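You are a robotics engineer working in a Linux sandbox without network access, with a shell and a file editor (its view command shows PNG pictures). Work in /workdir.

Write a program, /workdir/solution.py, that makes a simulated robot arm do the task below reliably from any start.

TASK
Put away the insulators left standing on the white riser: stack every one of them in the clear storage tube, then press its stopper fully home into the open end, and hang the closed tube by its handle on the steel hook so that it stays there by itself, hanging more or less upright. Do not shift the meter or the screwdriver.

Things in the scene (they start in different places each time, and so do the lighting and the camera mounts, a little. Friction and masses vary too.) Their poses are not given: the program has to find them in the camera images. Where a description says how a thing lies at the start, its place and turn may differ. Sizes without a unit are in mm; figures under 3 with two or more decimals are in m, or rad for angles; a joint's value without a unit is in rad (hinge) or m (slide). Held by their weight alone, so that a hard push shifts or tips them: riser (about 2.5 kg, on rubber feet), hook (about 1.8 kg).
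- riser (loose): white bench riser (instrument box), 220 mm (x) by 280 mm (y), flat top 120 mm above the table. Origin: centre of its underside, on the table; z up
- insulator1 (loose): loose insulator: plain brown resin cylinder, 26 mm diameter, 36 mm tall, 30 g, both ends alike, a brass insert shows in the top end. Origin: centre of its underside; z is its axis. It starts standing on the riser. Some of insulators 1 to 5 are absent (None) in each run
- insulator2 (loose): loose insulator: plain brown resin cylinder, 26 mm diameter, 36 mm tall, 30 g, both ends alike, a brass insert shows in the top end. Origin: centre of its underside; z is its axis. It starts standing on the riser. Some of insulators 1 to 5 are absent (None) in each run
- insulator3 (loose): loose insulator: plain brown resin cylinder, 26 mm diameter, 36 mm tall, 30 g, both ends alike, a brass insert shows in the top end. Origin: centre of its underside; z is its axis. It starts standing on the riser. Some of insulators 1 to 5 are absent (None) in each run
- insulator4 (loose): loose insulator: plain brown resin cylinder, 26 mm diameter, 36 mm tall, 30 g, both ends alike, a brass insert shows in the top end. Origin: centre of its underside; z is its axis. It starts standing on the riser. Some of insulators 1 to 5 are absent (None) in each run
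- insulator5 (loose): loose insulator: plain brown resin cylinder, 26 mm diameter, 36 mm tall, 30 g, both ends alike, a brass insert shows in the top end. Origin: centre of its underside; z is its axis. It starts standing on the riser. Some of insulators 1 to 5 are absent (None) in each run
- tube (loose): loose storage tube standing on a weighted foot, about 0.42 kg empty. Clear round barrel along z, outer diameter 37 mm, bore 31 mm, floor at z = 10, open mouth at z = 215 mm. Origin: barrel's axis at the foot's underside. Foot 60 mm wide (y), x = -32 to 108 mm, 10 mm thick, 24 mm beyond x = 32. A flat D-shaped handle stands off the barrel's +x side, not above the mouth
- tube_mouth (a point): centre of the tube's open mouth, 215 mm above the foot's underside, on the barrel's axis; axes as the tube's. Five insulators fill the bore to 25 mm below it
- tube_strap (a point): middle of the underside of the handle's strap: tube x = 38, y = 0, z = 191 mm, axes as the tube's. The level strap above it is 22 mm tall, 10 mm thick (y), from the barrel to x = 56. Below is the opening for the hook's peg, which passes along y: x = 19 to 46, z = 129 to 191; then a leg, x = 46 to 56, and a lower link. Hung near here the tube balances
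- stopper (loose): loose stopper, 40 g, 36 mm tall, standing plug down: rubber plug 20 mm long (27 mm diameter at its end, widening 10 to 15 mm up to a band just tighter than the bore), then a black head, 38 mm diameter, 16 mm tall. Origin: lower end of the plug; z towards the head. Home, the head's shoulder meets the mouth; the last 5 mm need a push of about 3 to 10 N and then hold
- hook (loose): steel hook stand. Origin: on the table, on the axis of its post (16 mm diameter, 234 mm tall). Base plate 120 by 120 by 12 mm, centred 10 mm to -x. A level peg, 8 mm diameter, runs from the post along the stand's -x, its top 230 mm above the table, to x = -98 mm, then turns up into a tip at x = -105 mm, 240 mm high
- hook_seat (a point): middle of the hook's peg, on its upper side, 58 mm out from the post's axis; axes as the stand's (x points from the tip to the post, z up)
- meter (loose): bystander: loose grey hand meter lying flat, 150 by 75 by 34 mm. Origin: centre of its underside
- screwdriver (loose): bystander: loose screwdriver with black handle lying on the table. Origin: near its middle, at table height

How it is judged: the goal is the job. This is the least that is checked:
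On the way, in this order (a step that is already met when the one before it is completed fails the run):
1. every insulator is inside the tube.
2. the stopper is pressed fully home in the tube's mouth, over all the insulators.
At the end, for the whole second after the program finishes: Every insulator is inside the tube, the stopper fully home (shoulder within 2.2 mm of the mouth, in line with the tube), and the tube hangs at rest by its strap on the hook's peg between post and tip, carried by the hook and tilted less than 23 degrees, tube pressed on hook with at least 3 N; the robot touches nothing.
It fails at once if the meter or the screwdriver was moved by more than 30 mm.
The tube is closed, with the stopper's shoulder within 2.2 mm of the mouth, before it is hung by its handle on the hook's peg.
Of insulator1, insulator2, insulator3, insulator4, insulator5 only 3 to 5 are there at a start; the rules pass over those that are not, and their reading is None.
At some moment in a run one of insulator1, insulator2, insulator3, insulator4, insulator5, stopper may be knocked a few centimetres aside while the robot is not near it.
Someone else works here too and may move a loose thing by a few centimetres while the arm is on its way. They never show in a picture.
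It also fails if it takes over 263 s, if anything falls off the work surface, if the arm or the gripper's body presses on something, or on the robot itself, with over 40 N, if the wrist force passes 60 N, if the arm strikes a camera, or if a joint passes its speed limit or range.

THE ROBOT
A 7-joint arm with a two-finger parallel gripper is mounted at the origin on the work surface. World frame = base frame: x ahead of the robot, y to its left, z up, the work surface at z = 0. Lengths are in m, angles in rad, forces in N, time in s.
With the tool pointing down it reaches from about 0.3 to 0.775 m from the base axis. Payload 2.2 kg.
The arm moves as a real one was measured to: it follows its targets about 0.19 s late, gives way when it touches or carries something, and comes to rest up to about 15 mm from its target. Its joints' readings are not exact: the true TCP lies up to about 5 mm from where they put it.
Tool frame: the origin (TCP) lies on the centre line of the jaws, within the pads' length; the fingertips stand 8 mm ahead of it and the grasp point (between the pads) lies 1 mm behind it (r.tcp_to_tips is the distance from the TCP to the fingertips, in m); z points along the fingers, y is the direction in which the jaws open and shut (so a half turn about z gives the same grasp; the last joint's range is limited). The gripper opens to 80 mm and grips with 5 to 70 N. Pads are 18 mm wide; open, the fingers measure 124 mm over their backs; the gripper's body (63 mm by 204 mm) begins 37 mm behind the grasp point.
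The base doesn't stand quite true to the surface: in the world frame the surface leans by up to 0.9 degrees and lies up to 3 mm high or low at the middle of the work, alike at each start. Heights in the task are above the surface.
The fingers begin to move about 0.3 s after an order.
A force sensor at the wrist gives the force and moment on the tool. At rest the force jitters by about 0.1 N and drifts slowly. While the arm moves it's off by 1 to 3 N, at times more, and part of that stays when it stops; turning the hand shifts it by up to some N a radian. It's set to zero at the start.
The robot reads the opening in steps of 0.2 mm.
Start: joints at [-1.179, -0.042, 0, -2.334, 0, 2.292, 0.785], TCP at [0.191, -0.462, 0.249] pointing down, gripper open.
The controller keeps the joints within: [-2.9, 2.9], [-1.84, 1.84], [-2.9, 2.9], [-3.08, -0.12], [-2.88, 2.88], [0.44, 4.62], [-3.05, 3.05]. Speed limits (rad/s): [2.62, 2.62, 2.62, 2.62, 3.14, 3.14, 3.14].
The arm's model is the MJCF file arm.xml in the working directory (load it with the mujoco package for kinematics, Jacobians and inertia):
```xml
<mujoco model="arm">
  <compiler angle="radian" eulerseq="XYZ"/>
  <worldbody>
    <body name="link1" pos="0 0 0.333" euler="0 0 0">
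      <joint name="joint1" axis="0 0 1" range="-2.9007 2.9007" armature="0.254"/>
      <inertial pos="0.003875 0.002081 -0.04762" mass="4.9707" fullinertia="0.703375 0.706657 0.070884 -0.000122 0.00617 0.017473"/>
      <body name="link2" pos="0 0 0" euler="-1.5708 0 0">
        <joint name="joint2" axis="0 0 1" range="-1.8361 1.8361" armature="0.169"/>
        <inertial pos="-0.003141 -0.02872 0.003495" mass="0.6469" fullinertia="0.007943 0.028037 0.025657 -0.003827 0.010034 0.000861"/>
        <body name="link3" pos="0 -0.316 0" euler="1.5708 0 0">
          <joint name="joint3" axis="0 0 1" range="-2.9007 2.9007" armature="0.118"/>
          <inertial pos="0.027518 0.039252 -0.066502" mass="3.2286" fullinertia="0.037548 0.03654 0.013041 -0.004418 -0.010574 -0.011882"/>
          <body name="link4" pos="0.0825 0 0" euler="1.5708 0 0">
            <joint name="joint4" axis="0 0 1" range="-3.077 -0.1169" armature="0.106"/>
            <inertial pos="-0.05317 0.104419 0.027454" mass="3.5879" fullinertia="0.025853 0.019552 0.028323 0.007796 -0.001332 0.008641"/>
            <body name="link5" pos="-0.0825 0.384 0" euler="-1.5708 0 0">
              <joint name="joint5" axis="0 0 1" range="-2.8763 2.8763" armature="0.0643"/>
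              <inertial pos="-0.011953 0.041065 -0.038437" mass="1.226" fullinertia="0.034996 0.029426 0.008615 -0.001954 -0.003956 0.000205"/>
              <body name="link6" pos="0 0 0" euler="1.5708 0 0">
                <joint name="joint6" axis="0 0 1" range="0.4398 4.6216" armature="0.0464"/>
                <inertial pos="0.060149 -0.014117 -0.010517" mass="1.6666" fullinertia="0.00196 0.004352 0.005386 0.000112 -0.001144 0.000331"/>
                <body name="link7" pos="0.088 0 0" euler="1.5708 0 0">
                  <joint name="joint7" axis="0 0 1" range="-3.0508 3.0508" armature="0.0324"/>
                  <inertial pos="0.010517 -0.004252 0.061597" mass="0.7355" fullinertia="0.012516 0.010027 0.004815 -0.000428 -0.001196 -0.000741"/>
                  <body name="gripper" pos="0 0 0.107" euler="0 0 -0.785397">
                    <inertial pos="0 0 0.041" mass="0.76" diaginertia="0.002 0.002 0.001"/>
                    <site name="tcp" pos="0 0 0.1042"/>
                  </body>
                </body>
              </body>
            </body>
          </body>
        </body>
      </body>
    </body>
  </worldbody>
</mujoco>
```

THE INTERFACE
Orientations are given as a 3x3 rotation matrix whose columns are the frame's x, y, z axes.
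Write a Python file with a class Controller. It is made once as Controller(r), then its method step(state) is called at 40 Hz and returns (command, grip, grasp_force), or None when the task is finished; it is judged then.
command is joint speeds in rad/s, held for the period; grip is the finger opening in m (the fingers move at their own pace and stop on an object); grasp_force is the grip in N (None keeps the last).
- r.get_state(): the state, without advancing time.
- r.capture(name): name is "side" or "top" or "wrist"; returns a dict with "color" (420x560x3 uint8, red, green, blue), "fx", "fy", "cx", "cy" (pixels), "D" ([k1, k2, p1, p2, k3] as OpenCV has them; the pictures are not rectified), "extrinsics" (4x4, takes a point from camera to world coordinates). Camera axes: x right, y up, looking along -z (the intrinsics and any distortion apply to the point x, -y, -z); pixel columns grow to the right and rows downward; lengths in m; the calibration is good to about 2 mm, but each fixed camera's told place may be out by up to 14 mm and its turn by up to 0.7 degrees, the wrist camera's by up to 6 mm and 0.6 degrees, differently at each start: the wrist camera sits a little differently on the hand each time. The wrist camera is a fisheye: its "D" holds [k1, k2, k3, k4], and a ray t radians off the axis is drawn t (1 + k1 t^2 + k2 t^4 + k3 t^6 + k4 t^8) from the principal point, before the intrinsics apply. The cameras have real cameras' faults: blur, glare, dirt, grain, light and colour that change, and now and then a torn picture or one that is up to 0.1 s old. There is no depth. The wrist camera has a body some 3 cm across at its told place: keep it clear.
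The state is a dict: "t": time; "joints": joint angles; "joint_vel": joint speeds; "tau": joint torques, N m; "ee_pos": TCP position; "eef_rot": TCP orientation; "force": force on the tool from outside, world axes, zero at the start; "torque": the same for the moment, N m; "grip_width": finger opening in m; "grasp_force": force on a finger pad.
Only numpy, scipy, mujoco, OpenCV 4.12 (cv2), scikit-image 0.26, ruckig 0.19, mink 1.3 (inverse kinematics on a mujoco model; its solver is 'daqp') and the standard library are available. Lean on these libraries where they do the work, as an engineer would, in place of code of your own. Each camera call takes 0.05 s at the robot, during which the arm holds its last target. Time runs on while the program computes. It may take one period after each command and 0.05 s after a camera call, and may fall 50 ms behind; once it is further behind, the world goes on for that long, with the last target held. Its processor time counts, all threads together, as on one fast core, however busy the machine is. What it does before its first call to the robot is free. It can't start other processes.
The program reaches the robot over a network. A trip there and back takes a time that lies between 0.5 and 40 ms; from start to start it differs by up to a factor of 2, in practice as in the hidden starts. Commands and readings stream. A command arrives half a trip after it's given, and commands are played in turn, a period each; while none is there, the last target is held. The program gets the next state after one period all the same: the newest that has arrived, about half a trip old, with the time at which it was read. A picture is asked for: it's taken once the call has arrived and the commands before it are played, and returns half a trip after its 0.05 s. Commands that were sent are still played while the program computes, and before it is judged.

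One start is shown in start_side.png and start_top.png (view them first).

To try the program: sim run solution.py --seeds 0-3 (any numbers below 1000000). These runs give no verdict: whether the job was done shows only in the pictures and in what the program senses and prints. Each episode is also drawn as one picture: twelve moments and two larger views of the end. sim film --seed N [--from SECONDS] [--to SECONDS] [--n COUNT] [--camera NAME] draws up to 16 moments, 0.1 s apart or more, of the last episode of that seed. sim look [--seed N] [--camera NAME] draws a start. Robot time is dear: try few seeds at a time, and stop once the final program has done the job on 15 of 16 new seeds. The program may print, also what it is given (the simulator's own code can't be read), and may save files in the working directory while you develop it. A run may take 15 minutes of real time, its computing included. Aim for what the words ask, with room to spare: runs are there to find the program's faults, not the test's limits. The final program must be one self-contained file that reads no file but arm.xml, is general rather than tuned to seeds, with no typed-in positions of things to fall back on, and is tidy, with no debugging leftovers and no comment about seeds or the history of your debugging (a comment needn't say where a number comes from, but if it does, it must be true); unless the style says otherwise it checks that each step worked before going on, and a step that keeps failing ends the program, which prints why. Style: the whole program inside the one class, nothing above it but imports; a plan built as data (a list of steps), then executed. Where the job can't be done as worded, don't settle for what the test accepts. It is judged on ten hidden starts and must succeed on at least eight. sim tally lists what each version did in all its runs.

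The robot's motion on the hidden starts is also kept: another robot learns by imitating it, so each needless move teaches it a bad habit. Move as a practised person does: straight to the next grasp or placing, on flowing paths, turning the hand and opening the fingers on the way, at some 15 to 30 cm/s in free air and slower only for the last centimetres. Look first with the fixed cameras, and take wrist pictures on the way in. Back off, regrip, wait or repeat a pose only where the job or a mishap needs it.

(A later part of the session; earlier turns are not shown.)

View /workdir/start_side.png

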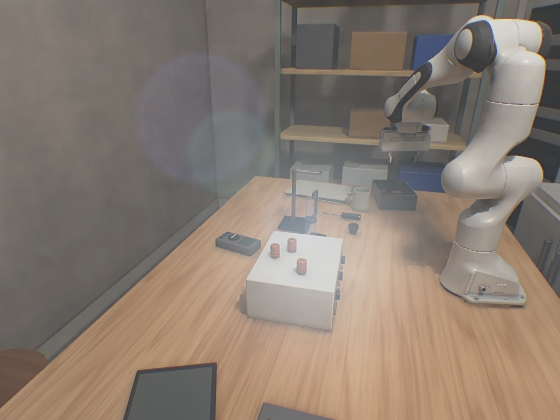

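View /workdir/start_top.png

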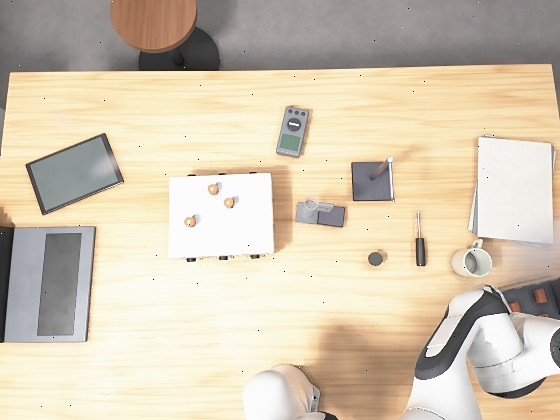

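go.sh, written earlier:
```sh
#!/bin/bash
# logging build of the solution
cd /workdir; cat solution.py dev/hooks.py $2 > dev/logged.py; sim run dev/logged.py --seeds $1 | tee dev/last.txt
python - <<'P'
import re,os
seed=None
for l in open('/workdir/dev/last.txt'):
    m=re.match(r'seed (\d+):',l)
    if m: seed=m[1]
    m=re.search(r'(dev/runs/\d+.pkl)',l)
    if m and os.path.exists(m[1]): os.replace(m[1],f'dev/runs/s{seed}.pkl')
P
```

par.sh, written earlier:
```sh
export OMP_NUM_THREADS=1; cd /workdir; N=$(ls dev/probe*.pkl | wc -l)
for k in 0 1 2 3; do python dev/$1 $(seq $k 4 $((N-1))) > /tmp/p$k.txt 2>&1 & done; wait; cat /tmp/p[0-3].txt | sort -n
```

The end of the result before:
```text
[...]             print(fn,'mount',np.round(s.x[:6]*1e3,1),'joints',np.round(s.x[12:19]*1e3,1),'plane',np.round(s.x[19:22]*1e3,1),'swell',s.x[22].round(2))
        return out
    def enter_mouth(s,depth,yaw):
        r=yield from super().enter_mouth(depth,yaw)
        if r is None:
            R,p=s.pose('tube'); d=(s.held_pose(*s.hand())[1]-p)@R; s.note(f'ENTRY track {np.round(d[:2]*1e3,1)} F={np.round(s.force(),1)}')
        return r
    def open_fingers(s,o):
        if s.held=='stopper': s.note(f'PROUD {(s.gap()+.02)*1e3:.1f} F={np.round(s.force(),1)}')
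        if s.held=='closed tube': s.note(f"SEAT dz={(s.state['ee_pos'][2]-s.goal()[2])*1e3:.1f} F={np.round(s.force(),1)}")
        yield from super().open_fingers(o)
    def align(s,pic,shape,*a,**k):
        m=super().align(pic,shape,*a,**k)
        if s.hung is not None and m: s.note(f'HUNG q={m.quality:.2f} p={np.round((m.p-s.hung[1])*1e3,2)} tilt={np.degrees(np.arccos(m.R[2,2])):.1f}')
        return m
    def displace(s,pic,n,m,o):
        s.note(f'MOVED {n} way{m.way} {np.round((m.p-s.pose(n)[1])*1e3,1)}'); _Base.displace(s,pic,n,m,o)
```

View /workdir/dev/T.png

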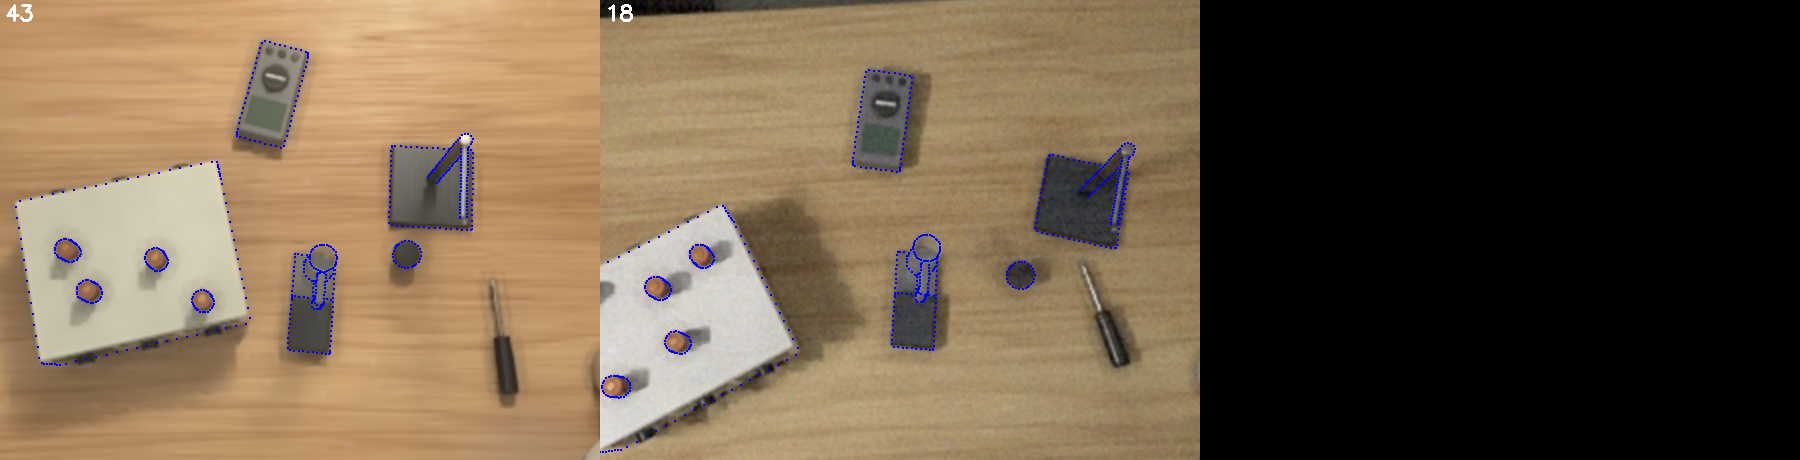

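```bash
cd /workdir && export OMP_NUM_THREADS=1; cat > dev/t23.py <<'E'
from rp import *
for i in map(int,sys.argv[1:]):
    st,d=pickle.load(open(f'dev/probe{i}.pkl','rb')); c=Controller(R(st,d)); drain(c.survey())
    g=c.GRASPS['stopper']; p=c.pose('stopper')[1]+[0,0,g.height]; pts=c.obstacles('stopper'); B=c.hand_boxes(g.opening)
    print(p,c.pose('tube')[1],c.yaw_of('tube'),c.pose('hook')[1],c.yaw_of('hook'))
    rows=[]
    for yaw in c.yaws_in_range(np.arange(-40,40)*.15,'stopper'):
        for tilt in (-.64,-.48,-.32,-.16,0,.16,.32,.48,.64):
            pose=np.r_[p,tilt*np.sin(yaw),-tilt*np.cos(yaw),yaw]; ax=-c.attitude(pose)[:,2]
            v=c.clearance(pose+np.outer(np.arange(0,.2,.03),[0,0,1,0,0,0]),B,pts); s=c.clearance(pose+np.outer(np.arange(0,.2,.03),np.r_[ax,0,0,0]),B,pts); f=c.clearance(pose[None],B,pts)
            if max(v,s)>.004: rows.append((round(yaw,2),tilt,round(f*1e3),round(v*1e3),round(s*1e3),c.joints_for(pose)[4:6].round(2)))
    for r in rows: print(r)
E
python dev/t23.py 43; sed -n 900,945p solution.py
```

```text
[ 0.49 -0.23  0.03] [ 0.46 -0.1  -0.  ] 3.038806039513423 [ 0.61 -0.27 -0.  ] -0.07355937764167327
(np.float64(-2.25), -0.48, 16, 0, 16, array([1.  , 2.57]))
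(np.float64(-2.1), -0.48, 10, 0, 10, array([0.89, 2.5 ]))
(np.float64(-1.95), -0.48, 5, 0, 5, array([0.78, 2.44]))
(np.float64(-0.15), 0.64, 6, 0, 6, array([2.47, 2.9 ]))
(np.float64(0.0), 0.64, 9, 0, 9, array([2.22, 2.84]))
(np.float64(0.15), 0.64, 12, 0, 12, array([2.  , 2.78]))
(np.float64(0.3), 0.64, 10, 0, 10, array([1.8 , 2.71]))
(np.float64(0.45), 0.64, 6, 0, 6, array([1.62, 2.64]))
(np.float64(2.4), -0.48, 5, 5, 0, array([-2.01,  3.04]))
(np.float64(3.0), -0.64, 6, 6, 6, array([2.46, 2.9 ]))
        return cv2.Rodrigues(R)[0].ravel()

    def attitude(self, pose):
        c, s = np.cos(pose[5]), np.sin(pose[5])
        return self.rotation([pose[3], pose[4], 0]) @ np.array([[c, s, 0], [s, -c, 0], [0, 0, -1]])

    def pose_error(self, pose, R, p):
        return np.r_[pose[:3] - p, self.rotation_vector(self.attitude(pose) @ R.T)]

    def kinematics(self, q):
        """The TCP's rotation, position and Jacobian."""
        self.data.qpos[:] = q
        mujoco.mj_kinematics(self.model, self.data)
        mujoco.mj_comPos(self.model, self.data)
        J = np.zeros((6, 7))
        mujoco.mj_jacSite(self.model, self.data, J[:3], J[3:], 0)
        return self.data.site_xmat[0].reshape(3, 3).copy(), self.data.site_xpos[0].copy(), J

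    def solve(self, pose, q, rounds):
        q = q.copy()
        for _ in range(rounds):
            R, p, J = self.kinematics(q)
            change = np.linalg.solve(J[:, self.USED], self.pose_error(pose, R, p))
            q[self.USED] += change / max(1.0, np.abs(change).max() / 0.5)
        return q

    def joints_for(self, pose):
        """Joint angles for a pose, reached by leaning over from the upright hand."""
        outward = np.arctan2(pose[1], pose[0])
        q = np.array([outward, 0.2, 0, -2.1, 0, 2.3, outward - pose[5] + np.pi / 4])
        for share in np.linspace(0, 1, 2 + int(np.linalg.norm(pose[3:5]) / 0.3)):
            q = self.solve(pose * [1, 1, 1, share, share, 1], q, 4)
        return q

    def hand(self):
        """The tool frame as it truly stands."""
        return self.kinematics(self.state["joints"] + self.x[self.JOINTS])[:2]

    def twist(self):
        """The TCP's speed and rate of turn over the last few readings."""
        past = self.history[max(-3, -len(self.history))]
        speeds = (self.state["joints"] - past["joints"]) / max(self.now - past["t"], self.DT)
        return self.kinematics(self.state["joints"])[2] @ speeds

    def servo(self):
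        """Joint speeds that place the arm's spring-like target so that the hand follows the path."""
```

```bash
cd /workdir && export OMP_NUM_THREADS=1; cat > dev/t24.py <<'E'
from rp import *
rng=np.random.default_rng(int(sys.argv[1]))
for i in map(int,sys.argv[1:]):
    st,d=pickle.load(open(f'dev/probe{i}.pkl','rb')); c=Controller(R(st,d)); drain(c.survey())
    for n in c.insulators(): del c.things[n]
    g=c.GRASPS['stopper']; p0=c.pose('stopper')[1]+[0,0,g.height]; B=c.hand_boxes(g.opening)
    for j in range(6):
        a=rng.uniform(0,6.28); p=p0+(j>0)*rng.uniform(.03,.08)*np.array([np.cos(a),np.sin(a),0]); pts=c.obstacles('stopper')
        if np.linalg.norm(pts[pts[:,2]<.03][:,:2]-p[:2],axis=1).min()<.016: continue
        pts=pts[np.linalg.norm(pts[:,:2]-p[:2],axis=1)<.3]
        best=np.zeros(4)
        for tilt in (0,.16,-.16,.32,-.32,.48,-.48,.64,-.64):
            if best[0]>.012: break
            for yaw in c.yaws_in_range(np.arange(-40,40)*.15,'stopper'):
                pose=np.r_[p,tilt*np.sin(yaw),-tilt*np.cos(yaw),yaw]; ax=-c.attitude(pose)[:,2]
                if c.clearance(pose[None],B,pts)<=best.min() or (tilt and c.joints_for(pose)[5]>2.94): continue
                v=c.clearance(pose+np.outer(np.arange(0,.2,.03),[0,0,1,0,0,0]),B,pts); s=c.clearance(pose+np.outer(np.arange(0,.2,.03),np.r_[ax,0,0,0]),B,pts)
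                best=np.maximum(best,[v*(abs(tilt)<.4),v,s*(abs(tilt)<.5),s])
                if best[0]>.012: break
        print(i,j,(best*1e3).round(), 'TIGHT' if best[0]<.012 else '')
E
bash dev/par.sh t24.py > /tmp/o.txt; wc -l /tmp/o.txt; grep TIGHT /tmp/o.txt; grep -h MOVED -r dev/last.txt; python - <<'E'
import pickle,glob
for f in sorted(glob.glob('/workdir/dev/runs/s*.pkl')):
    d=pickle.load(open(f,'rb'))
    for e in d['ev']:
        if 'MOVED' in e: print(f[-10:],e)
E
```

```text
264 /tmp/o.txt
0 1 [ 7. 27. 35. 36.] TIGHT
10 2 [ 8. 39. 27. 39.] TIGHT
19 0 [11. 24. 36. 45.] TIGHT
19 3 [ 5.  5. 14. 29.] TIGHT
22 2 [ 0.  0. 16. 16.] TIGHT
22 3 [ 0.  0. 12. 12.] TIGHT
23 2 [10. 12. 10. 10.] TIGHT
23 4 [10. 14. 12. 12.] TIGHT
24 3 [ 0. 10. 14. 19.] TIGHT
25 3 [ 7. 19. 17. 18.] TIGHT
28 4 [12. 42. 35. 42.] TIGHT
33 3 [ 8. 38.  9. 38.] TIGHT
34 5 [ 0. 12. 14. 19.] TIGHT
42 5 [ 0.  0. 11. 11.] TIGHT
43 0 [ 0.  6. 16. 16.] TIGHT
43 1 [ 2. 14. 16. 16.] TIGHT
43 2 [0. 0. 0. 0.] TIGHT
43 3 [ 9. 26. 38. 38.] TIGHT
43 4 [ 1.  1.  6. 23.] TIGHT
43 5 [ 6.  6. 15. 25.] TIGHT
ns/s10.pkl  16.06 MOVED insulator 2 [46.2 -8.3  0.1]
s/s102.pkl   7.79 MOVED tube way0 [-12.1   1.1   2. ]
s/s102.pkl   8.33 MOVED tube way0 [-10.9   3.3  -0.1]
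s/s102.pkl  10.76 MOVED insulator 3 way0 [35.  28.7  0.2]
s/s103.pkl   3.03 MOVED insulator 3 way0 [ 32.3 -82.5   1.1]
s/s103.pkl   6.57 MOVED tube way0 [  0.3 -16.2  -0. ]
s/s103.pkl   8.11 MOVED insulator 5 way0 [-37.7  68.6   0.1]
s/s104.pkl   2.61 MOVED hook way1 [10.3  1.5 -1. ]
s/s105.pkl   4.00 MOVED insulator 1 way0 [-96.5 -82.1   4.1]
s/s105.pkl   5.38 MOVED insulator 1 way0 [94.4 72.3 -0. ]
s/s105.pkl  27.29 MOVED insulator 2 way0 [104.1 -25.5  -0.6]
s/s105.pkl  28.01 MOVED insulator 2 way0 [-106.2   28.    -1.5]
ns/s11.pkl   1.57 MOVED hook [ -9.1 -13.8  -5.7]
ns/s11.pkl  25.07 MOVED insulator 2 [52.9 13.2  0.1]
ns/s11.pkl  46.74 MOVED hook [ 4.8 -0.9  4.4]
ns/s12.pkl   2.29 MOVED hook [2.6 1.4 3.1]
ns/s13.pkl   1.30 MOVED hook [ -1.5  -9.2 -10.4]
ns/s13.pkl   1.32 MOVED tube [ -1.1 -10.1   0.3]
ns/s13.pkl   2.04 MOVED tube [ -8.8 -14.6   3.3]
ns/s13.pkl   6.55 MOVED tube [-17.  -25.5   0.4]
uns/s2.pkl  38.17 MOVED riser [ 4.4 -1.4  1.8]
s/s211.pkl   5.64 MOVED tube way0 [21.   8.6  0.6]
uns/s3.pkl   6.61 MOVED tube [-13.8  18.7  -2.1]
uns/s3.pkl  37.06 MOVED stopper [-25.9  78.6  -0. ]
s/s307.pkl  16.34 MOVED hook way0 [ 2.4 -4.1 -3.6]
uns/s5.pkl  15.05 MOVED hook [ 4.3 -4.3 -6.6]
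uns/s5.pkl  36.13 MOVED hook [-2.5  8.4  7.8]
uns/s9.pkl   2.17 MOVED insulator 1 [90.9  7.6  2.1]
uns/s9.pkl   2.64 MOVED insulator 1 [-103.6  -25.    -0. ]
uns/s9.pkl  44.73 MOVED stopper [-61.1  50.9   0.1]
```

```bash
cd /workdir && export OMP_NUM_THREADS=1; cp solution.py dev/v11.py; cat dev/edit.py; python - <<'E'
import pickle,numpy as np
for sd in (304,212):
    d=pickle.load(open(f'dev/runs/s{sd}.pkl','rb')); L=d['log']; t=np.array([l['t'] for l in L]); p=np.array([l['due'] for l in L])
    v=np.linalg.norm(np.diff(p,axis=0),axis=1)/np.diff(t).clip(1e-3); still=v<.003; s=None
    for k,x in enumerate(still):
        if x and s is None: s=k
        if not x and s is not None:
            if t[k]-t[s]>.35: print(sd,f'{t[s]:.2f} {t[k]-t[s]:.2f}',L[s]['step'],L[k]['step'])
            s=None
E
```

```text
s=open('/workdir/solution.py').read()
def rep(a,b):
    global s
    assert s.count(a)==1,(a,s.count(a)); s=s.replace(a,b)
def meth(name,new):
    """replace a whole method (up to the next def/decorator/section at class level)"""
    global s
    import re
    a=s.index(f'    def {name}(')
    m=re.search(r'\n\n    (def |@|# ---)',s[a:]); b=a+m.start()+1 if m else len(s)
    s=s[:a]+new.lstrip('\n').rstrip()+'\n'+s[b:]
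def save(): open('/workdir/solution.py','w').write(s)
304 0.06 0.54 survey pick
304 5.12 0.59 pick drop_in
304 9.15 0.52 drop_in pick
304 12.47 0.59 pick drop_in
304 16.21 0.51 drop_in pick
304 19.28 0.59 pick drop_in
304 22.65 0.49 drop_in pick
304 25.18 0.58 pick drop_in
304 28.02 0.49 drop_in pick
304 30.90 0.59 pick drop_in
304 34.12 2.77 drop_in pick
304 40.39 1.53 pick press_stopper
304 45.38 0.98 press_stopper take_tube
304 47.10 0.60 take_tube hang_tube
304 50.63 0.70 hang_tube check_hanging
212 0.06 0.75 survey pick
212 4.77 0.59 pick drop_in
212 8.48 0.57 drop_in pick
212 11.01 0.59 pick drop_in
212 13.85 0.68 drop_in pick
212 16.47 0.59 pick drop_in
212 19.20 0.68 drop_in pick
212 22.26 0.59 pick drop_in
212 25.42 0.71 drop_in pick
212 27.96 0.59 pick drop_in
212 30.57 2.50 drop_in pick
212 35.40 1.69 pick press_stopper
212 40.73 1.02 press_stopper take_tube
212 42.67 0.60 take_tube hang_tube
212 46.53 0.62 hang_tube check_hanging
```

```bash
cd /workdir && export OMP_NUM_THREADS=1; python - <<'E'
import sys; sys.path.insert(0,'dev'); import edit; from edit import *
rep('''        behind = [-0.008 * (kind == "lying insulator"), 0, 0]      # leaves its future foot sticking out
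''','''        behind = -0.008 * (kind == "lying insulator")       # leaves its future foot sticking out
''')
rep('''            return self.hand_over(name, [0, 0, grasp.height + height], yaw, behind, tilt)
''','''            return self.hand_over(name, [0, 0, grasp.height], yaw, [behind, 0, height / np.cos(tilt)], tilt)
''')
rep('''        onward is how far the hand will then go straight down, which must stay clear too.''',
'''        onward is how far the hand will then go down along its axis, which must stay clear too.''')
rep('''        descent = target - np.outer([0.5, 1.0], [0, 0, onward, 0, 0, 0])
''','''        descent = target - np.outer([0.5, 1.0], onward * self.retreat(target))
''')
meth('back_off','''
    def back_off(self, height):
        """Rises from where the hand really is: along its axis, or straight up if it holds something."""
        self.brake()
        rise = self.state["ee_pos"][2] + height - self.goal()[2]
        way = np.eye(6)[2] if self.held else self.retreat(self.goal())
        yield from self.until(self.stroke(rise * way, 0.15) + self.DELAY)
''')
rep('''    def piece_over_mouth(''','''    def retreat(self, pose):
        """The displacement, per unit of height gained, that draws the hand back along its own axis."""
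        axis = self.attitude(pose)[:, 2]
        return np.r_[axis / axis[2], 0, 0, 0]

    def piece_over_mouth(''')
rep('''sorted(self.arcs(delta, lane), key''','''sorted(self.arcs(start, target, lane), key''')
rep('''    def arcs(self, delta, lane):
        """Ways to overlap strokes up, across and down.
''','''    def arcs(self, start, target, lane):
        """Ways to overlap strokes up, across and down. Up and down run along the hand's axis.
''')
rep('''        level = delta * [1, 1, 0, 1, 1, 1]
        heights''','''        delta, way_out, way_in = target - start, self.retreat(start), -self.retreat(target)
        heights''')
rep('''            up = self.make_stroke([0, 0, rise, 0, 0, 0], 0.75 * self.SPEED, 0.0)
''','''            up = self.make_stroke(rise * way_out, 0.75 * self.SPEED, 0.0)
            down = self.make_stroke((rise - delta[2]) * way_in, 0.75 * self.SPEED, 0.0)
            level = delta - up.delta - down.delta
''')
rep('''            down = self.make_stroke([0, 0, delta[2] - rise, 0, 0, 0], 0.75 * self.SPEED, 0.0)
''','')
rep('''            room = self.clearance(pose + np.outer(np.arange(0, 0.2, 0.03), [0, 0, 1, 0, 0, 0]), boxes, points)
''','''            room = self.clearance(pose + np.outer(np.arange(0, 0.2, 0.03), self.retreat(pose)), boxes, points)
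''')
rep('''(0.0, 0.16, -0.16, 0.32, -0.32)''','''0.16 * np.arange(-3, 4)''')
save()
E
sed -i 's/col=po+np.outer(np.arange(0,.2,.01),\[0,0,1,0,0,0\])/col=po+np.outer(np.arange(0,.2,.01),c.retreat(po))/; s/c.swing_to(po+\[0,0,.026,0,0,0\])/c.swing_to(po+.026*c.retreat(po))/' dev/t21.py
bash dev/par.sh t21.py
cat > dev/t25.py <<'E'
from rp import *
import cProfile,pstats
st,d=pickle.load(open(f'dev/probe43.pkl','rb')); c=Controller(R(st,d)); drain(c.survey())
tp=c.pose('tube')[1]; c.origin=np.r_[tp+[0,0,.227],0,0,c.drop_yaw(0.)]
for n in c.insulators(): del c.things[n]
g=c.GRASPS['stopper']; c.grip=g.opening
def f():
    yaw,tilt=drain(c.pick_attitude('stopper',g)); po=c.hand_over('stopper',[0,0,g.height],yaw,tilt=tilt); drain(c.swing_to(po+.026*c.retreat(po)))
cProfile.run('f()','/tmp/pr'); pstats.Stats('/tmp/pr').sort_stats('cumtime').print_stats(22)
print(len(c.obstacles('stopper')))
E
python dev/t25.py | cut -c1-150
```

```text
0 turn -0.90 tilt  0.00 room  14 path  13 q5,6 [0.01 2.71] cpu 0.10 0.55
1 turn  0.60 tilt  0.00 room  24 path  17 q5,6 [0.01 2.79] cpu 0.01 0.48
2 turn -1.35 tilt  0.16 room  36 path  21 q5,6 [-0.33  2.94] cpu 0.12 0.05
7 turn  0.30 tilt  0.16 room  32 path  25 q5,6 [0.46 2.84] cpu 0.04 0.47
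10 turn -0.15 tilt  0.00 room  15 path  17 q5,6 [0.04 2.94] cpu 0.04 0.18
12 turn -0.45 tilt  0.00 room  60 path  17 q5,6 [0.06 2.94] cpu 0.00 0.02
18 turn -0.90 tilt  0.48 room  27 path  20 q5,6 [1.61 2.89] cpu 0.59 0.05
19 turn -0.60 tilt  0.16 room  20 path  19 q5,6 [0.3 2.9] cpu 0.15 0.56
22 turn -0.30 tilt  0.00 room  12 path  14 q5,6 [0.01 2.9 ] cpu 0.28 0.47
23 turn  1.50 tilt -0.16 room  20 path  23 q5,6 [-0.72  2.91] cpu 0.53 0.05
24 knocked turn  0.00 tilt  0.16 room   8 path   7 q5,6 [0.41 2.92] cpu 1.14 0.75
24 turn -1.35 tilt  0.32 room  21 path  21 q5,6 [-1.32  2.92] cpu 0.32 0.71
25 turn -0.30 tilt  0.16 room  13 path  14 q5,6 [0.15 2.93] cpu 0.15 0.24
27 turn  0.00 tilt  0.00 room  13 path  24 q5,6 [0.02 2.86] cpu 0.05 0.04
28 turn  0.00 tilt  0.48 room  22 path  13 q5,6 [0.85 2.48] cpu 0.60 0.02
33 turn -1.65 tilt -0.16 room  30 path  24 q5,6 [0.64 2.88] cpu 0.12 0.54
34 knocked turn  1.50 tilt  0.48 room   6 path  24 q5,6 [0.39 2.1 ] cpu 1.03 0.09
34 turn -0.15 tilt  0.48 room  35 path  20 q5,6 [1.84 2.93] cpu 0.54 0.04
37 turn  1.50 tilt  0.16 room  37 path  20 q5,6 [0.29 2.59] cpu 0.12 0.01
42 turn  0.00 tilt  0.32 room  28 path  24 q5,6 [1.14 2.95] cpu 0.10 0.22
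43 knocked turn -0.60 tilt -0.48 room   7 path   7 q5,6 [-0.34  2.09] cpu 0.96 0.03
43 turn -3.30 tilt -0.48 room  16 path  21 q5,6 [1.01 2.57] cpu 1.28 0.63
45 turn  0.00 tilt  0.48 room  21 path  18 q5,6 [1.93 2.81] cpu 0.54 0.01
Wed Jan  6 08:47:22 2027    /tmp/pr

         437319 function calls in 1.769 seconds

   Ordered by: cumulative time
   List reduced from 144 to 22 due to restriction <22>

   ncalls  tottime  percall  cumtime  percall filename:lineno(function)
        1    0.000    0.000    1.769    1.769 {built-in method builtins.exec}
        1    0.000    0.000    1.769    1.769 <string>:1(<module>)
        1    0.000    0.000    1.769    1.769 /workdir/dev/t25.py:7(f)
        2    0.000    0.000    1.764    0.882 /workdir/dev/rp.py:15(drain)
      358    0.001    0.000    1.763    0.005 {built-in method builtins.next}
      245    0.003    0.000    1.144    0.005 /workdir/solution.py:681(pick_attitude)
      252    0.019    0.000    1.135    0.005 /workdir/solution.py:700(hindrance)
      402    0.078    0.000    0.867    0.002 /workdir/solution.py:740(distances)
      217    0.011    0.000    0.721    0.003 /workdir/solution.py:933(joints_for)
      579    0.072    0.000    0.695    0.001 /workdir/solution.py:925(solve)
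      113    0.002    0.000    0.619    0.005 /workdir/solution.py:777(swing_to)
      191    0.015    0.000    0.590    0.003 /workdir/solution.py:788(shortfall)
      804    0.123    0.000    0.516    0.001 /workdir/solution.py:745(least)
     2316    0.024    0.000    0.451    0.000 /workdir/solution.py:913(pose_error)
      210    0.002    0.000    0.353    0.002 /workdir/solution.py:774(clearance)
     4022    0.050    0.000    0.312    0.000 {built-in method builtins.sum}
     4871    0.302    0.000    0.302    0.000 {Rodrigues}
      402    0.059    0.000    0.263    0.001 /workdir/solution.py:760(wrist_frames)
    16080    0.262    0.000    0.262    0.000 /workdir/solution.py:748(<genexpr>)
     2316    0.006    0.000    0.206    0.000 /workdir/solution.py:905(rotation_vector)
     2530    0.039    0.000    0.167    0.000 /workdir/solution.py:909(attitude)


498
```

```bash
cd /workdir && export OMP_NUM_THREADS=1; python - <<'E'
import sys; sys.path.insert(0,'dev'); import edit; from edit import *
meth('pick_attitude','''
    def pick_attitude(self, name, grasp):
        """The yaw and tilt that leave room for hand and wrist, with little turning before and after."""
        kind, start = self.things[name].kind, self.goal()[5]
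        p = self.pose(name)[1] + [0, 0, grasp.height]
        points = self.obstacles(name)
        points = points[np.linalg.norm(points[:, :2] - p[:2], axis=1) < 0.24]
        boxes = self.hand_boxes(grasp.opening)
        near = self.clutter - p[:2]
        near = near[(np.linalg.norm(near, axis=1) > 0.03) & (p[2] < self.RISER_TOP)]

        def askew(yaw, other):
            return abs((yaw - self.yaw_of(other) + np.pi / 2) % np.pi - np.pi / 2)

        def effort(yaw):
            x, y = np.abs(near @ [[np.cos(yaw), -np.sin(yaw)], [np.sin(yaw), np.cos(yaw)]]).T
            cost = abs(yaw - start) + 1.5 * np.any((x < 0.025) & (y < 0.06)) + 0.7 * np.any((x < 0.04) & (y < 0.12))
            if kind == "lying insulator":
                return cost + 15 * askew(yaw, name) + 100 * (askew(yaw, name) > 0.45)
            return cost + (askew(yaw, "tube") if kind == "stopper" else abs(self.drop_yaw(yaw) - yaw))

        efforts = {yaw: effort(yaw) for yaw in self.yaws_in_range(start + np.arange(-36, 37) * 0.15, name)}
        tilts = 0.16 * np.arange(-3, 4) if kind == "stopper" else [0.0]
        options = sorted((cost + 6 * abs(tilt), yaw, tilt) for yaw, cost in efforts.items() for tilt in tilts)
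        least, best = np.inf, None
        while options and options[0][0] < least:
            batch, options = options[:12], options[12:]
            poses = [np.r_[p, tilt * np.sin(yaw), -tilt * np.cos(yaw), yaw] for _, yaw, tilt in batch]
            ways_in = np.vstack([pose + np.outer(np.arange(0, 0.2, 0.03), self.retreat(pose)) for pose in poses])
            rooms = self.distances(ways_in, boxes, points).reshape(len(batch), -1).min(1)
            for (cost, yaw, tilt), pose, room in zip(batch, poses, rooms):
                cost += 100 * max(0, 0.025 - room) + 1000 * max(0, 0.01 - room)
                if room > 0 and cost < least and not (tilt and self.singular(pose)):
                    least, best = cost, (yaw, tilt)
            yield from self.breathe()
        if best is None:
            raise RuntimeError("there is no room for the hand around it")
        return best
''')
rep('''    def hand(self):
''','''    def singular(self, pose):
        """Whether the hand would be nearly in line with the forearm."""
        return self.joints_for(pose)[5] > np.pi - 0.2

    def hand(self):
''')
rep('''        least = np.inf
        for arc in sorted(self.arcs(start, target, lane), key=lambda arc: arc.cost):
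''','''        arcs = sorted(self.arcs(start, target, lane), key=lambda arc: arc.cost)
        least, unavoidable = np.inf, np.clip(shortfall(arcs[-1], points), 0, 8)
        for arc in arcs:
''')
rep('''            if least <= 0:
                break''','''            if least <= unavoidable:
                break''')
save()
E
bash dev/par.sh t21.py; python dev/t25.py | cut -c1-150 | head -24
```

```text
0 turn -0.90 tilt  0.00 room  14 path  13 q5,6 [0.01 2.71] cpu 0.02 0.43
1 turn  0.60 tilt  0.00 room  24 path  17 q5,6 [0.01 2.79] cpu 0.01 0.35
2 turn -1.35 tilt  0.16 room  36 path  21 q5,6 [-0.33  2.94] cpu 0.03 0.03
7 turn  0.30 tilt  0.16 room  32 path  25 q5,6 [0.46 2.84] cpu 0.01 0.06
10 turn -0.15 tilt  0.00 room  15 path  17 q5,6 [0.04 2.94] cpu 0.02 0.28
12 turn -0.45 tilt  0.00 room  60 path  17 q5,6 [0.06 2.94] cpu 0.01 0.02
18 turn -0.90 tilt  0.48 room  27 path  20 q5,6 [1.61 2.89] cpu 0.11 0.06
19 turn -0.60 tilt  0.16 room  20 path  19 q5,6 [0.3 2.9] cpu 0.02 0.42
22 turn -0.30 tilt  0.00 room  12 path  14 q5,6 [0.01 2.9 ] cpu 0.03 0.48
23 turn  1.50 tilt -0.16 room  20 path  23 q5,6 [-0.72  2.91] cpu 0.11 0.05
24 knocked turn  0.00 tilt  0.16 room   8 path   7 q5,6 [0.41 2.92] cpu 0.08 0.50
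24 turn -1.35 tilt  0.32 room  21 path  21 q5,6 [-1.32  2.92] cpu 0.08 0.04
25 turn -0.30 tilt  0.16 room  13 path  14 q5,6 [0.15 2.93] cpu 0.03 0.30
27 turn  0.00 tilt  0.00 room  13 path  24 q5,6 [0.02 2.86] cpu 0.01 0.03
28 turn  0.00 tilt  0.48 room  22 path  19 q5,6 [0.85 2.48] cpu 0.07 0.02
33 turn -1.65 tilt -0.16 room  30 path  24 q5,6 [0.64 2.88] cpu 0.05 0.09
34 knocked turn  1.50 tilt  0.48 room   6 path  24 q5,6 [0.39 2.1 ] cpu 0.14 0.11
34 turn -0.15 tilt  0.48 room  35 path  20 q5,6 [1.84 2.93] cpu 0.13 0.04
37 turn  1.50 tilt  0.16 room  37 path  20 q5,6 [0.29 2.59] cpu 0.02 0.02
42 turn  0.00 tilt  0.32 room  28 path  24 q5,6 [1.14 2.95] cpu 0.03 0.05
43 knocked turn -0.60 tilt -0.48 room   7 path   7 q5,6 [-0.34  2.09] cpu 0.11 0.02
43 turn -3.30 tilt -0.48 room  16 path  21 q5,6 [1.01 2.57] cpu 0.12 0.06
45 turn  0.00 tilt  0.48 room  21 path  18 q5,6 [1.93 2.81] cpu 0.12 0.02
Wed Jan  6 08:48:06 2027    /tmp/pr

         59924 function calls in 0.234 seconds

   Ordered by: cumulative time
   List reduced from 147 to 22 due to restriction <22>

   ncalls  tottime  percall  cumtime  percall filename:lineno(function)
        1    0.000    0.000    0.234    0.234 {built-in method builtins.exec}
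        1    0.000    0.000    0.234    0.234 <string>:1(<module>)
        1    0.000    0.000    0.234    0.234 /workdir/dev/t25.py:7(f)
        2    0.000    0.000    0.229    0.115 /workdir/dev/rp.py:15(drain)
       35    0.000    0.000    0.229    0.007 {built-in method builtins.next}
       20    0.004    0.000    0.146    0.007 /workdir/solution.py:681(pick_attitude)
       45    0.012    0.000    0.146    0.003 /workdir/solution.py:741(distances)
       90    0.027    0.000    0.098    0.001 /workdir/solution.py:746(least)
       15    0.000    0.000    0.083    0.006 /workdir/solution.py:778(swing_to)
       23    0.002    0.000    0.068    0.003 /workdir/solution.py:789(shortfall)
      452    0.008    0.000    0.057    0.000 {built-in method builtins.sum}
     1800    0.048    0.000    0.048    0.000 /workdir/solution.py:749(<genexpr>)
       45    0.008    0.000    0.033    0.001 /workdir/solution.py:761(wrist_frames)
      255    0.002    0.000    0.027    0.000 /workdir/solution.py:640(retreat)
      304    0.004    0.000    0.020    0.000 /workdir/solution.py:911(attitude)
```

```bash
cd /workdir && bash dev/go.sh 227,202; python dev/sum.py 227 202
```

```text
seed 227: ran (40.96 s, 0.48 s of it while the program computed)
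  peaks (forces smoothed over 0.04 s; joint_speed as a share of its limit): {'wrist_N': 1.93, 'joint_speed': 0.3}; upsets: ['insulator5 knocked at 30.6 s']
  printed:
    33.3 s, 'press_stopper': the tube does not hold still; trying again.
    35.4 s, 'press_stopper': the tube does not hold still; trying again.
    37.4 s, 'press_stopper': the tube does not hold still; trying again.
    Giving up at 'press_stopper': the tube does not hold still.
    dev/runs/225395802.pkl mount [ 3.  -1.5 -1.7  5.8 -1.2  4. ] joints [ 0.1 -3.  -1.1 -0.1 12.1 -7.6 -9.5] plane [-0.9 11.7 -2.1] swell -0.24
seed 202: ran (51.03 s, 0.7 s of it while the program computed)
  peaks (forces smoothed over 0.04 s; joint_speed as a share of its limit): {'wrist_N': 22.07, 'joint_speed': 0.64}; upsets: ['insulator2 knocked at 31.5 s']
  printed:
    Done after 49.6 s: 5 insulators in the closed tube, which hangs on the hook.
    dev/runs/225428236.pkl mount [ 5.4  3.1 -2.3  3.7 -2.3  0.5] joints [  1.1  -0.2   1.   -0.1  13.4   0.9 -13.5] plane [-2.5 13.7  1.1] swell -0.3
seed 202 drawn, picture: /workdir/pics/film_89_202.png
seed 227 drawn, picture: /workdir/pics/film_89_227.png
2 run
#### seed 227 72 pics
  6.85 ENTRY track [-0.1  0. ] F=[ 0.2 -0.2 -0.5]
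 12.88 ENTRY track [-0.2  0.1] F=[ 0.1 -0.1 -0.3]
 18.67 ENTRY track [-0.   0.1] F=[ 0.1  0.1 -0.6]
 23.78 ENTRY track [0.1 0.1] F=[ 0.1  0.2 -0.2]
#### seed 202 74 pics
  9.11 ENTRY track [-0.2 -0.3] F=[-0.   0.3 -0.3]
 14.94 ENTRY track [-0. -0.] F=[-0.2 -0.  -0.4]
 21.66 ENTRY track [0.1 0. ] F=[-0.3  0.  -0.5]
 27.82 ENTRY track [0.  0.2] F=[-0.2  0.2 -0.6]
 33.84 ENTRY track [0.2 0.1] F=[-0.1  0.4 -0.5]
 41.45 ENTRY track [-1.8 -0.4] F=[-2.3  0.4  3.2]
 42.15 PROUD -0.2 F=[-3.4  1.1 21.2]
 47.46 SEAT dz=0.2 F=[-1.5 -0.4  0. ]
 48.80 HUNG q=0.60 p=[-2.18 -2.04 -0.61] tilt=0.4 | looks 10 until  49.62 ptp [0.18 1.06 0.2 ]
```

```bash
cd /workdir && python dev/ev.py 227 24 36 | cut -c1-160; python dev/ev.py 202 34 43 | cut -c1-160
```

View /workdir/pics/film_89_227.png

```text
 24.28 PIC 38 wrist v=0.000
 24.28    hook q=0.83 sh=0.99 L=578 sur=1.6 lag=0 d=[-0.1  0.1  0.2 -0. ]
 24.28    tube q=0.59 sh=0.90 L=394 sur=3.2 lag=0 d=[ 0.3 -0.2  1.1  0.1]
 24.28    stopper q=0.80 sh=1.00 L=62 sur=1.5 lag=0 d=[ 0.1 -0.1  0.   0. ]
 24.34 PIC 39 top
 24.34    riser q=0.85 sh=0.74 L=265 sur=8.7 lag=0 d=[ 0.5  0.1 -1.1  0. ]
 24.34 === pick
 25.58 PIC 40 wrist v=0.237
 25.58    stopper q=0.92 sh=1.00 L=59 sur=0.1 lag=2 d=[-0.  0.  0. -0.]
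 25.58    tube q=0.80 sh=0.84 L=307 sur=0.2 lag=-2 d=[-0.   0.  -0.1 -0. ]
 25.58    hook q=0.74 sh=1.00 L=384 sur=0.3 lag=-5 d=[-0. -0.  0. -0.]
 25.58 stroke [-0.1 -0.  -0.1 -0.1  0.1  0. ]
 26.32 PIC 41 wrist v=0.204
 26.32    stopper q=0.83 sh=1.00 L=93 sur=0.5 lag=7 d=[-0.3  0.3  0.  -0. ]
 26.32 stroke [-0.4  0.  -0.3 -0.5  1.  -0.1]
 26.83 PIC 42 wrist v=0.132
 26.83    stopper q=0.74 sh=1.00 L=149 sur=0.6 lag=16 d=[ 0.2  0.1  0.  -0. ]
 26.83 stroke [ 0.1  0.2 -0.1  0.9  0.2  0.3]
 26.83 stroke [  8.8   9.2 -23.9   0.4  -0.2   0.2]
 27.93 PIC 43 wrist v=0.000
 27.93    pads q=0.72 sh=1.00 L=40 sur=0.9 lag=0 d=[0. 0. 0.]
 27.93    held q=0.69 sh=0.77 L=151 sur=9.1 lag=0 d=[-0.6  0.1  2.1]
 27.93 === press_stopper
 28.74 PIC 44 wrist v=0.206
 28.74    tube q=0.87 sh=0.38 L=206 sur=3.3 lag=-13 d=[-0.1  0.4 -0.  -0. ]
 28.74 stroke [-0.1  0.1 -0.  -0.3  0.4  0.1]
 29.48 PIC 45 wrist v=0.198
 29.48    hook q=0.88 sh=0.64 L=269 sur=0.5 lag=-10 d=[0.  0.1 0.1 0. ]
 29.48    tube q=0.89 sh=0.74 L=288 sur=1.6 lag=-0 d=[-0.2  0.2 -0.5 -0. ]
 29.48 stroke [-0.2  0.  -0.1 -0.1 -0.3 -0.1]
 30.25 PIC 46 wrist v=0.122
 30.25    tube q=0.75 sh=0.60 L=190 sur=0.4 lag=-2 d=[-0.   0.   0.1 -0. ]
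 30.25    hook q=0.69 sh=1.00 L=437 sur=1.1 lag=3 d=[ 0.  -0.   0.2 -0. ]
 30.25 stroke [ 0.  -0.  -0.  -0.  -0.1 -0.1]
 30.98 PIC 47 wrist v=0.122
 30.98    riser q=0.77 sh=0.67 L=220 sur=0.1 lag=1 d=[ 0.  0. -0.  0.]
 30.98    tube q=0.73 sh=0.84 L=304 sur=0.5 lag=-2 d=[ 0. -0.  0. -0.]
 30.98    hook q=0.62 sh=0.96 L=562 sur=1.7 lag=-1 d=[-0.   0.   0.1  0. ]
 30.98 stroke [ 0.1 -0.1 -0.  -0.1  0.  -0. ]
 31.65 PIC 48 wrist v=0.061
 31.65    tube q=0.65 sh=0.75 L=236 sur=10.2 lag=9 d=[ 0.2  0.1  1.4 -0. ]
 31.65 stroke [ 0.4  0.6 -0.3  2.1 -1.5  0.2]
 31.99 PIC 49 wrist v=0.002
 31.99    tube q=0.65 sh=0.75 L=239 sur=11.9 lag=1 d=[-0.1  0.   1.7 -0.1]
 31.99 stroke [ 0.2  0.4 -0.2  0.1  0.3  0.5]
 32.33 PIC 50 wrist v=0.003
 32.33    tube q=0.65 sh=0.75 L=238 sur=13.3 lag=0 d=[-0.   0.   1.3 -0. ]
 32.33 stroke [ 0.1  0.  -0.1 -0.1 -0.2 -0.2]
 32.67 PIC 51 wrist v=0.001
 32.67    tube q=0.65 sh=0.75 L=239 sur=9.7 lag=-0 d=[ 0.   0.   0.2 -0. ]
 32.67 stroke [ 0.1  0.1 -0.1 -0.  -0.3 -0.2]
 33.00 PIC 52 wrist v=0.001
 33.00    tube q=0.69 sh=0.75 L=238 sur=9.2 lag=1 d=[-0.1  0.   0.2 -0. ]
 33.00 stroke [-0.   0.  -0.1  0.  -0.2 -0.1]
 33.34 PIC 53 wrist v=0.001
 33.34    tube q=0.66 sh=0.75 L=240 sur=8.2 lag=0 d=[0.  0.  0.8 0. ]
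 33.34 stroke [ 0.   0.  -0.   0.3 -0.3 -0.1]
 33.34 stroke [ 0.   0.   0.  -2.5  0.3  5.3]
 33.34 === press_stopper
 33.68 PIC 54 wrist v=0.002
 33.68    tube q=0.67 sh=0.75 L=239 sur=10.0 lag=1 d=[-0.2  0.1  1.1 -0. ]
 33.68 stroke [-0.1  0.1 -0.1 -0.2  0.1  0. ]
 34.02 PIC 55 wrist v=0.001
 34.02    tube q=0.68 sh=0.75 L=239 sur=7.7 lag=-0 d=[ 0.1 -0.   0.2  0. ]
 34.02 stroke [ 0.  -0.  -0.   0.2 -0.2 -0.1]
 34.36 PIC 56 wrist v=0.000
 34.36    tube q=0.68 sh=0.75 L=239 sur=9.4 lag=-0 d=[-0.1  0.   0.4 -0. ]
 34.36 stroke [-0.   0.1 -0.1 -0.2 -0.1 -0.1]
 34.70 PIC 57 wrist v=0.000
 34.70    tube q=0.68 sh=0.75 L=239 sur=6.3 lag=0 d=[-0.1  0.   0.3 -0. ]
 34.70 stroke [-0.   0.  -0.1  0.  -0.1 -0. ]
 35.03 PIC 58 wrist v=0.000
 35.03    tube q=0.69 sh=0.75 L=240 sur=9.5 lag=0 d=[-0. -0.  0. -0.]
 35.03 stroke [ 0.  -0.  -0.  -0.2  0.1  0. ]
 35.38 PIC 59 wrist v=0.000
 35.38    tube q=0.70 sh=0.75 L=239 sur=6.8 lag=-0 d=[-0.1  0.  -0.1 -0. ]
 35.38 stroke [-0.   0.  -0.1 -0.1 -0.1 -0. ]
 35.38 stroke [ 0.   0.   0.  -0.9  0.1  1.9]
 35.38 === press_stopper
 35.71 PIC 60 wrist v=0.001
 35.71    tube q=0.71 sh=0.75 L=239 sur=8.1 lag=0 d=[-0.2 -0.   0.7 -0. ]
 35.71 stroke [-0.2 -0.  -0.   0.   0.1  0.1]
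 34.35 PIC 52 wrist v=0.000
 34.38    hook q=0.84 sh=0.63 L=341 sur=0.6 lag=0 d=[ 0.   0.  -0.2 -0. ]
 34.38    stopper q=0.85 sh=1.00 L=62 sur=1.5 lag=0 d=[ 0.  -0.   0.   0.1]
 34.38    tube q=0.65 sh=0.91 L=402 sur=2.8 lag=0 d=[ 0.2  0.1  0.3 -0. ]
 34.44 PIC 53 top
 34.44    riser q=0.71 sh=1.00 L=388 sur=0.3 lag=0 d=[ 0.   0.   0.2 -0. ]
 34.44 === pick
 35.56 PIC 54 wrist v=0.203
 35.56      weak riser None
 35.56      weak hook q=0.50 sh=1.00 L=587
 35.58      weak hook q=0.46 sh=0.96 L=489
 35.58      weak hook q=0.41 sh=1.00 L=671
 35.61      weak tube q=0.51 sh=0.13 L=71
 35.61    stopper q=0.92 sh=1.00 L=70 sur=0.5 lag=-4 d=[-0.  -0.1  0.   0. ]
 35.61    hook q=0.77 sh=1.00 L=582 sur=2.4 lag=6 d=[ 0.  -0.1  0.5 -0. ]
 35.61 stroke [-0.  -0.1  0.1  0.   0.1 -0.1]
 36.08 PIC 55 wrist v=0.133
 36.08    stopper q=0.76 sh=1.00 L=114 sur=0.3 lag=-0 d=[ 0.1 -0.1 -0.   0. ]
 36.08 stroke [ 0.2 -0.3  0.1 -0.8  0.1 -0.4]
 36.08 stroke [  0.7  -7.9 -24.    0.4  -0.1   0.2]
 37.17 PIC 56 wrist v=0.000
 37.17    pads q=0.95 sh=1.00 L=39 sur=0.0 lag=0 d=[-0.  0. -0.]
 37.17    held q=0.60 sh=0.73 L=118 sur=0.4 lag=0 d=[ 0.6 -0.   0.3]
 37.17 === press_stopper
 38.68 PIC 57 wrist v=0.222
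 38.68      weak tube None
 38.68      weak riser None
 38.68    hook q=0.78 sh=1.00 L=573 sur=0.6 lag=-1 d=[-0.  -0.  -0.1  0. ]
 38.68 stroke [-0. -0.  0. -0. -0.  0.]
 39.42 PIC 58 wrist v=0.063
 39.42    hook q=0.63 sh=1.00 L=405 sur=1.5 lag=-4 d=[ 0.1  0.   0.1 -0. ]
 39.42    tube q=0.63 sh=0.47 L=162 sur=2.2 lag=-3 d=[ 0.  -0.1  0.3  0. ]
 39.42 stroke [ 0.  -0.2 -0.   0.4 -0.1 -0.1]
 40.09 PIC 59 wrist v=0.070
 40.09      weak tube q=0.47 sh=0.50 L=163
 40.14      weak tube q=0.44 sh=0.52 L=178
 40.17      weak tube q=0.28 sh=0.61 L=201
 40.17      weak tube q=0.36 sh=0.49 L=163
 40.17      weak tube q=0.38 sh=0.49 L=165
 40.19    tube q=0.47 sh=0.50 L=163 sur=0.8 lag=-4 d=[ 0.  -0.1  0.   0. ]
 40.19 stroke [ 0.  -0.   0.  -0.1 -0.4 -0.1]
 40.53 PIC 60 wrist v=0.007
 40.53      weak tube q=0.50 sh=0.48 L=156
 40.61      weak tube q=0.48 sh=0.52 L=179
 40.61      weak tube q=0.28 sh=0.60 L=205
 40.61      weak tube q=0.27 sh=0.51 L=176
 40.63      weak tube q=0.50 sh=0.48 L=156
 40.63    tube q=0.50 sh=0.48 L=156 sur=13.4 lag=8 d=[ 0.3  0.2 -1.4  0.1]
 40.63 stroke [-0.  -0.2  0.1  2.1 -3.2 -1.8]
 40.63 stroke [  0.5   0.3 -34.    1.1  -0.2   0.7]
 41.33 PIC 61 wrist v=0.055
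 41.33      weak tube q=0.51 sh=0.44 L=153
 41.42      weak tube q=0.42 sh=0.50 L=183
 41.42      weak tube q=0.48 sh=0.44 L=155
 41.45      weak tube q=0.46 sh=0.50 L=177
 41.45      weak tube q=0.23 sh=0.56 L=212
 41.45    tube q=0.51 sh=0.44 L=153 sur=1.5 lag=1 d=[0.2 0.  0.2 0. ]
 41.45 ENTRY track [-1.8 -0.4] F=[-2.3  0.4  3.2]
 42.15 PROUD -0.2 F=[-3.4  1.1 21.2]
 42.58 stroke [-36.9   5.    0.   47.1 316.5  -2.7]
 42.58 stroke [  0.    0.  -24.2  -0.    0.    0. ]
 42.58 === take_tube
```

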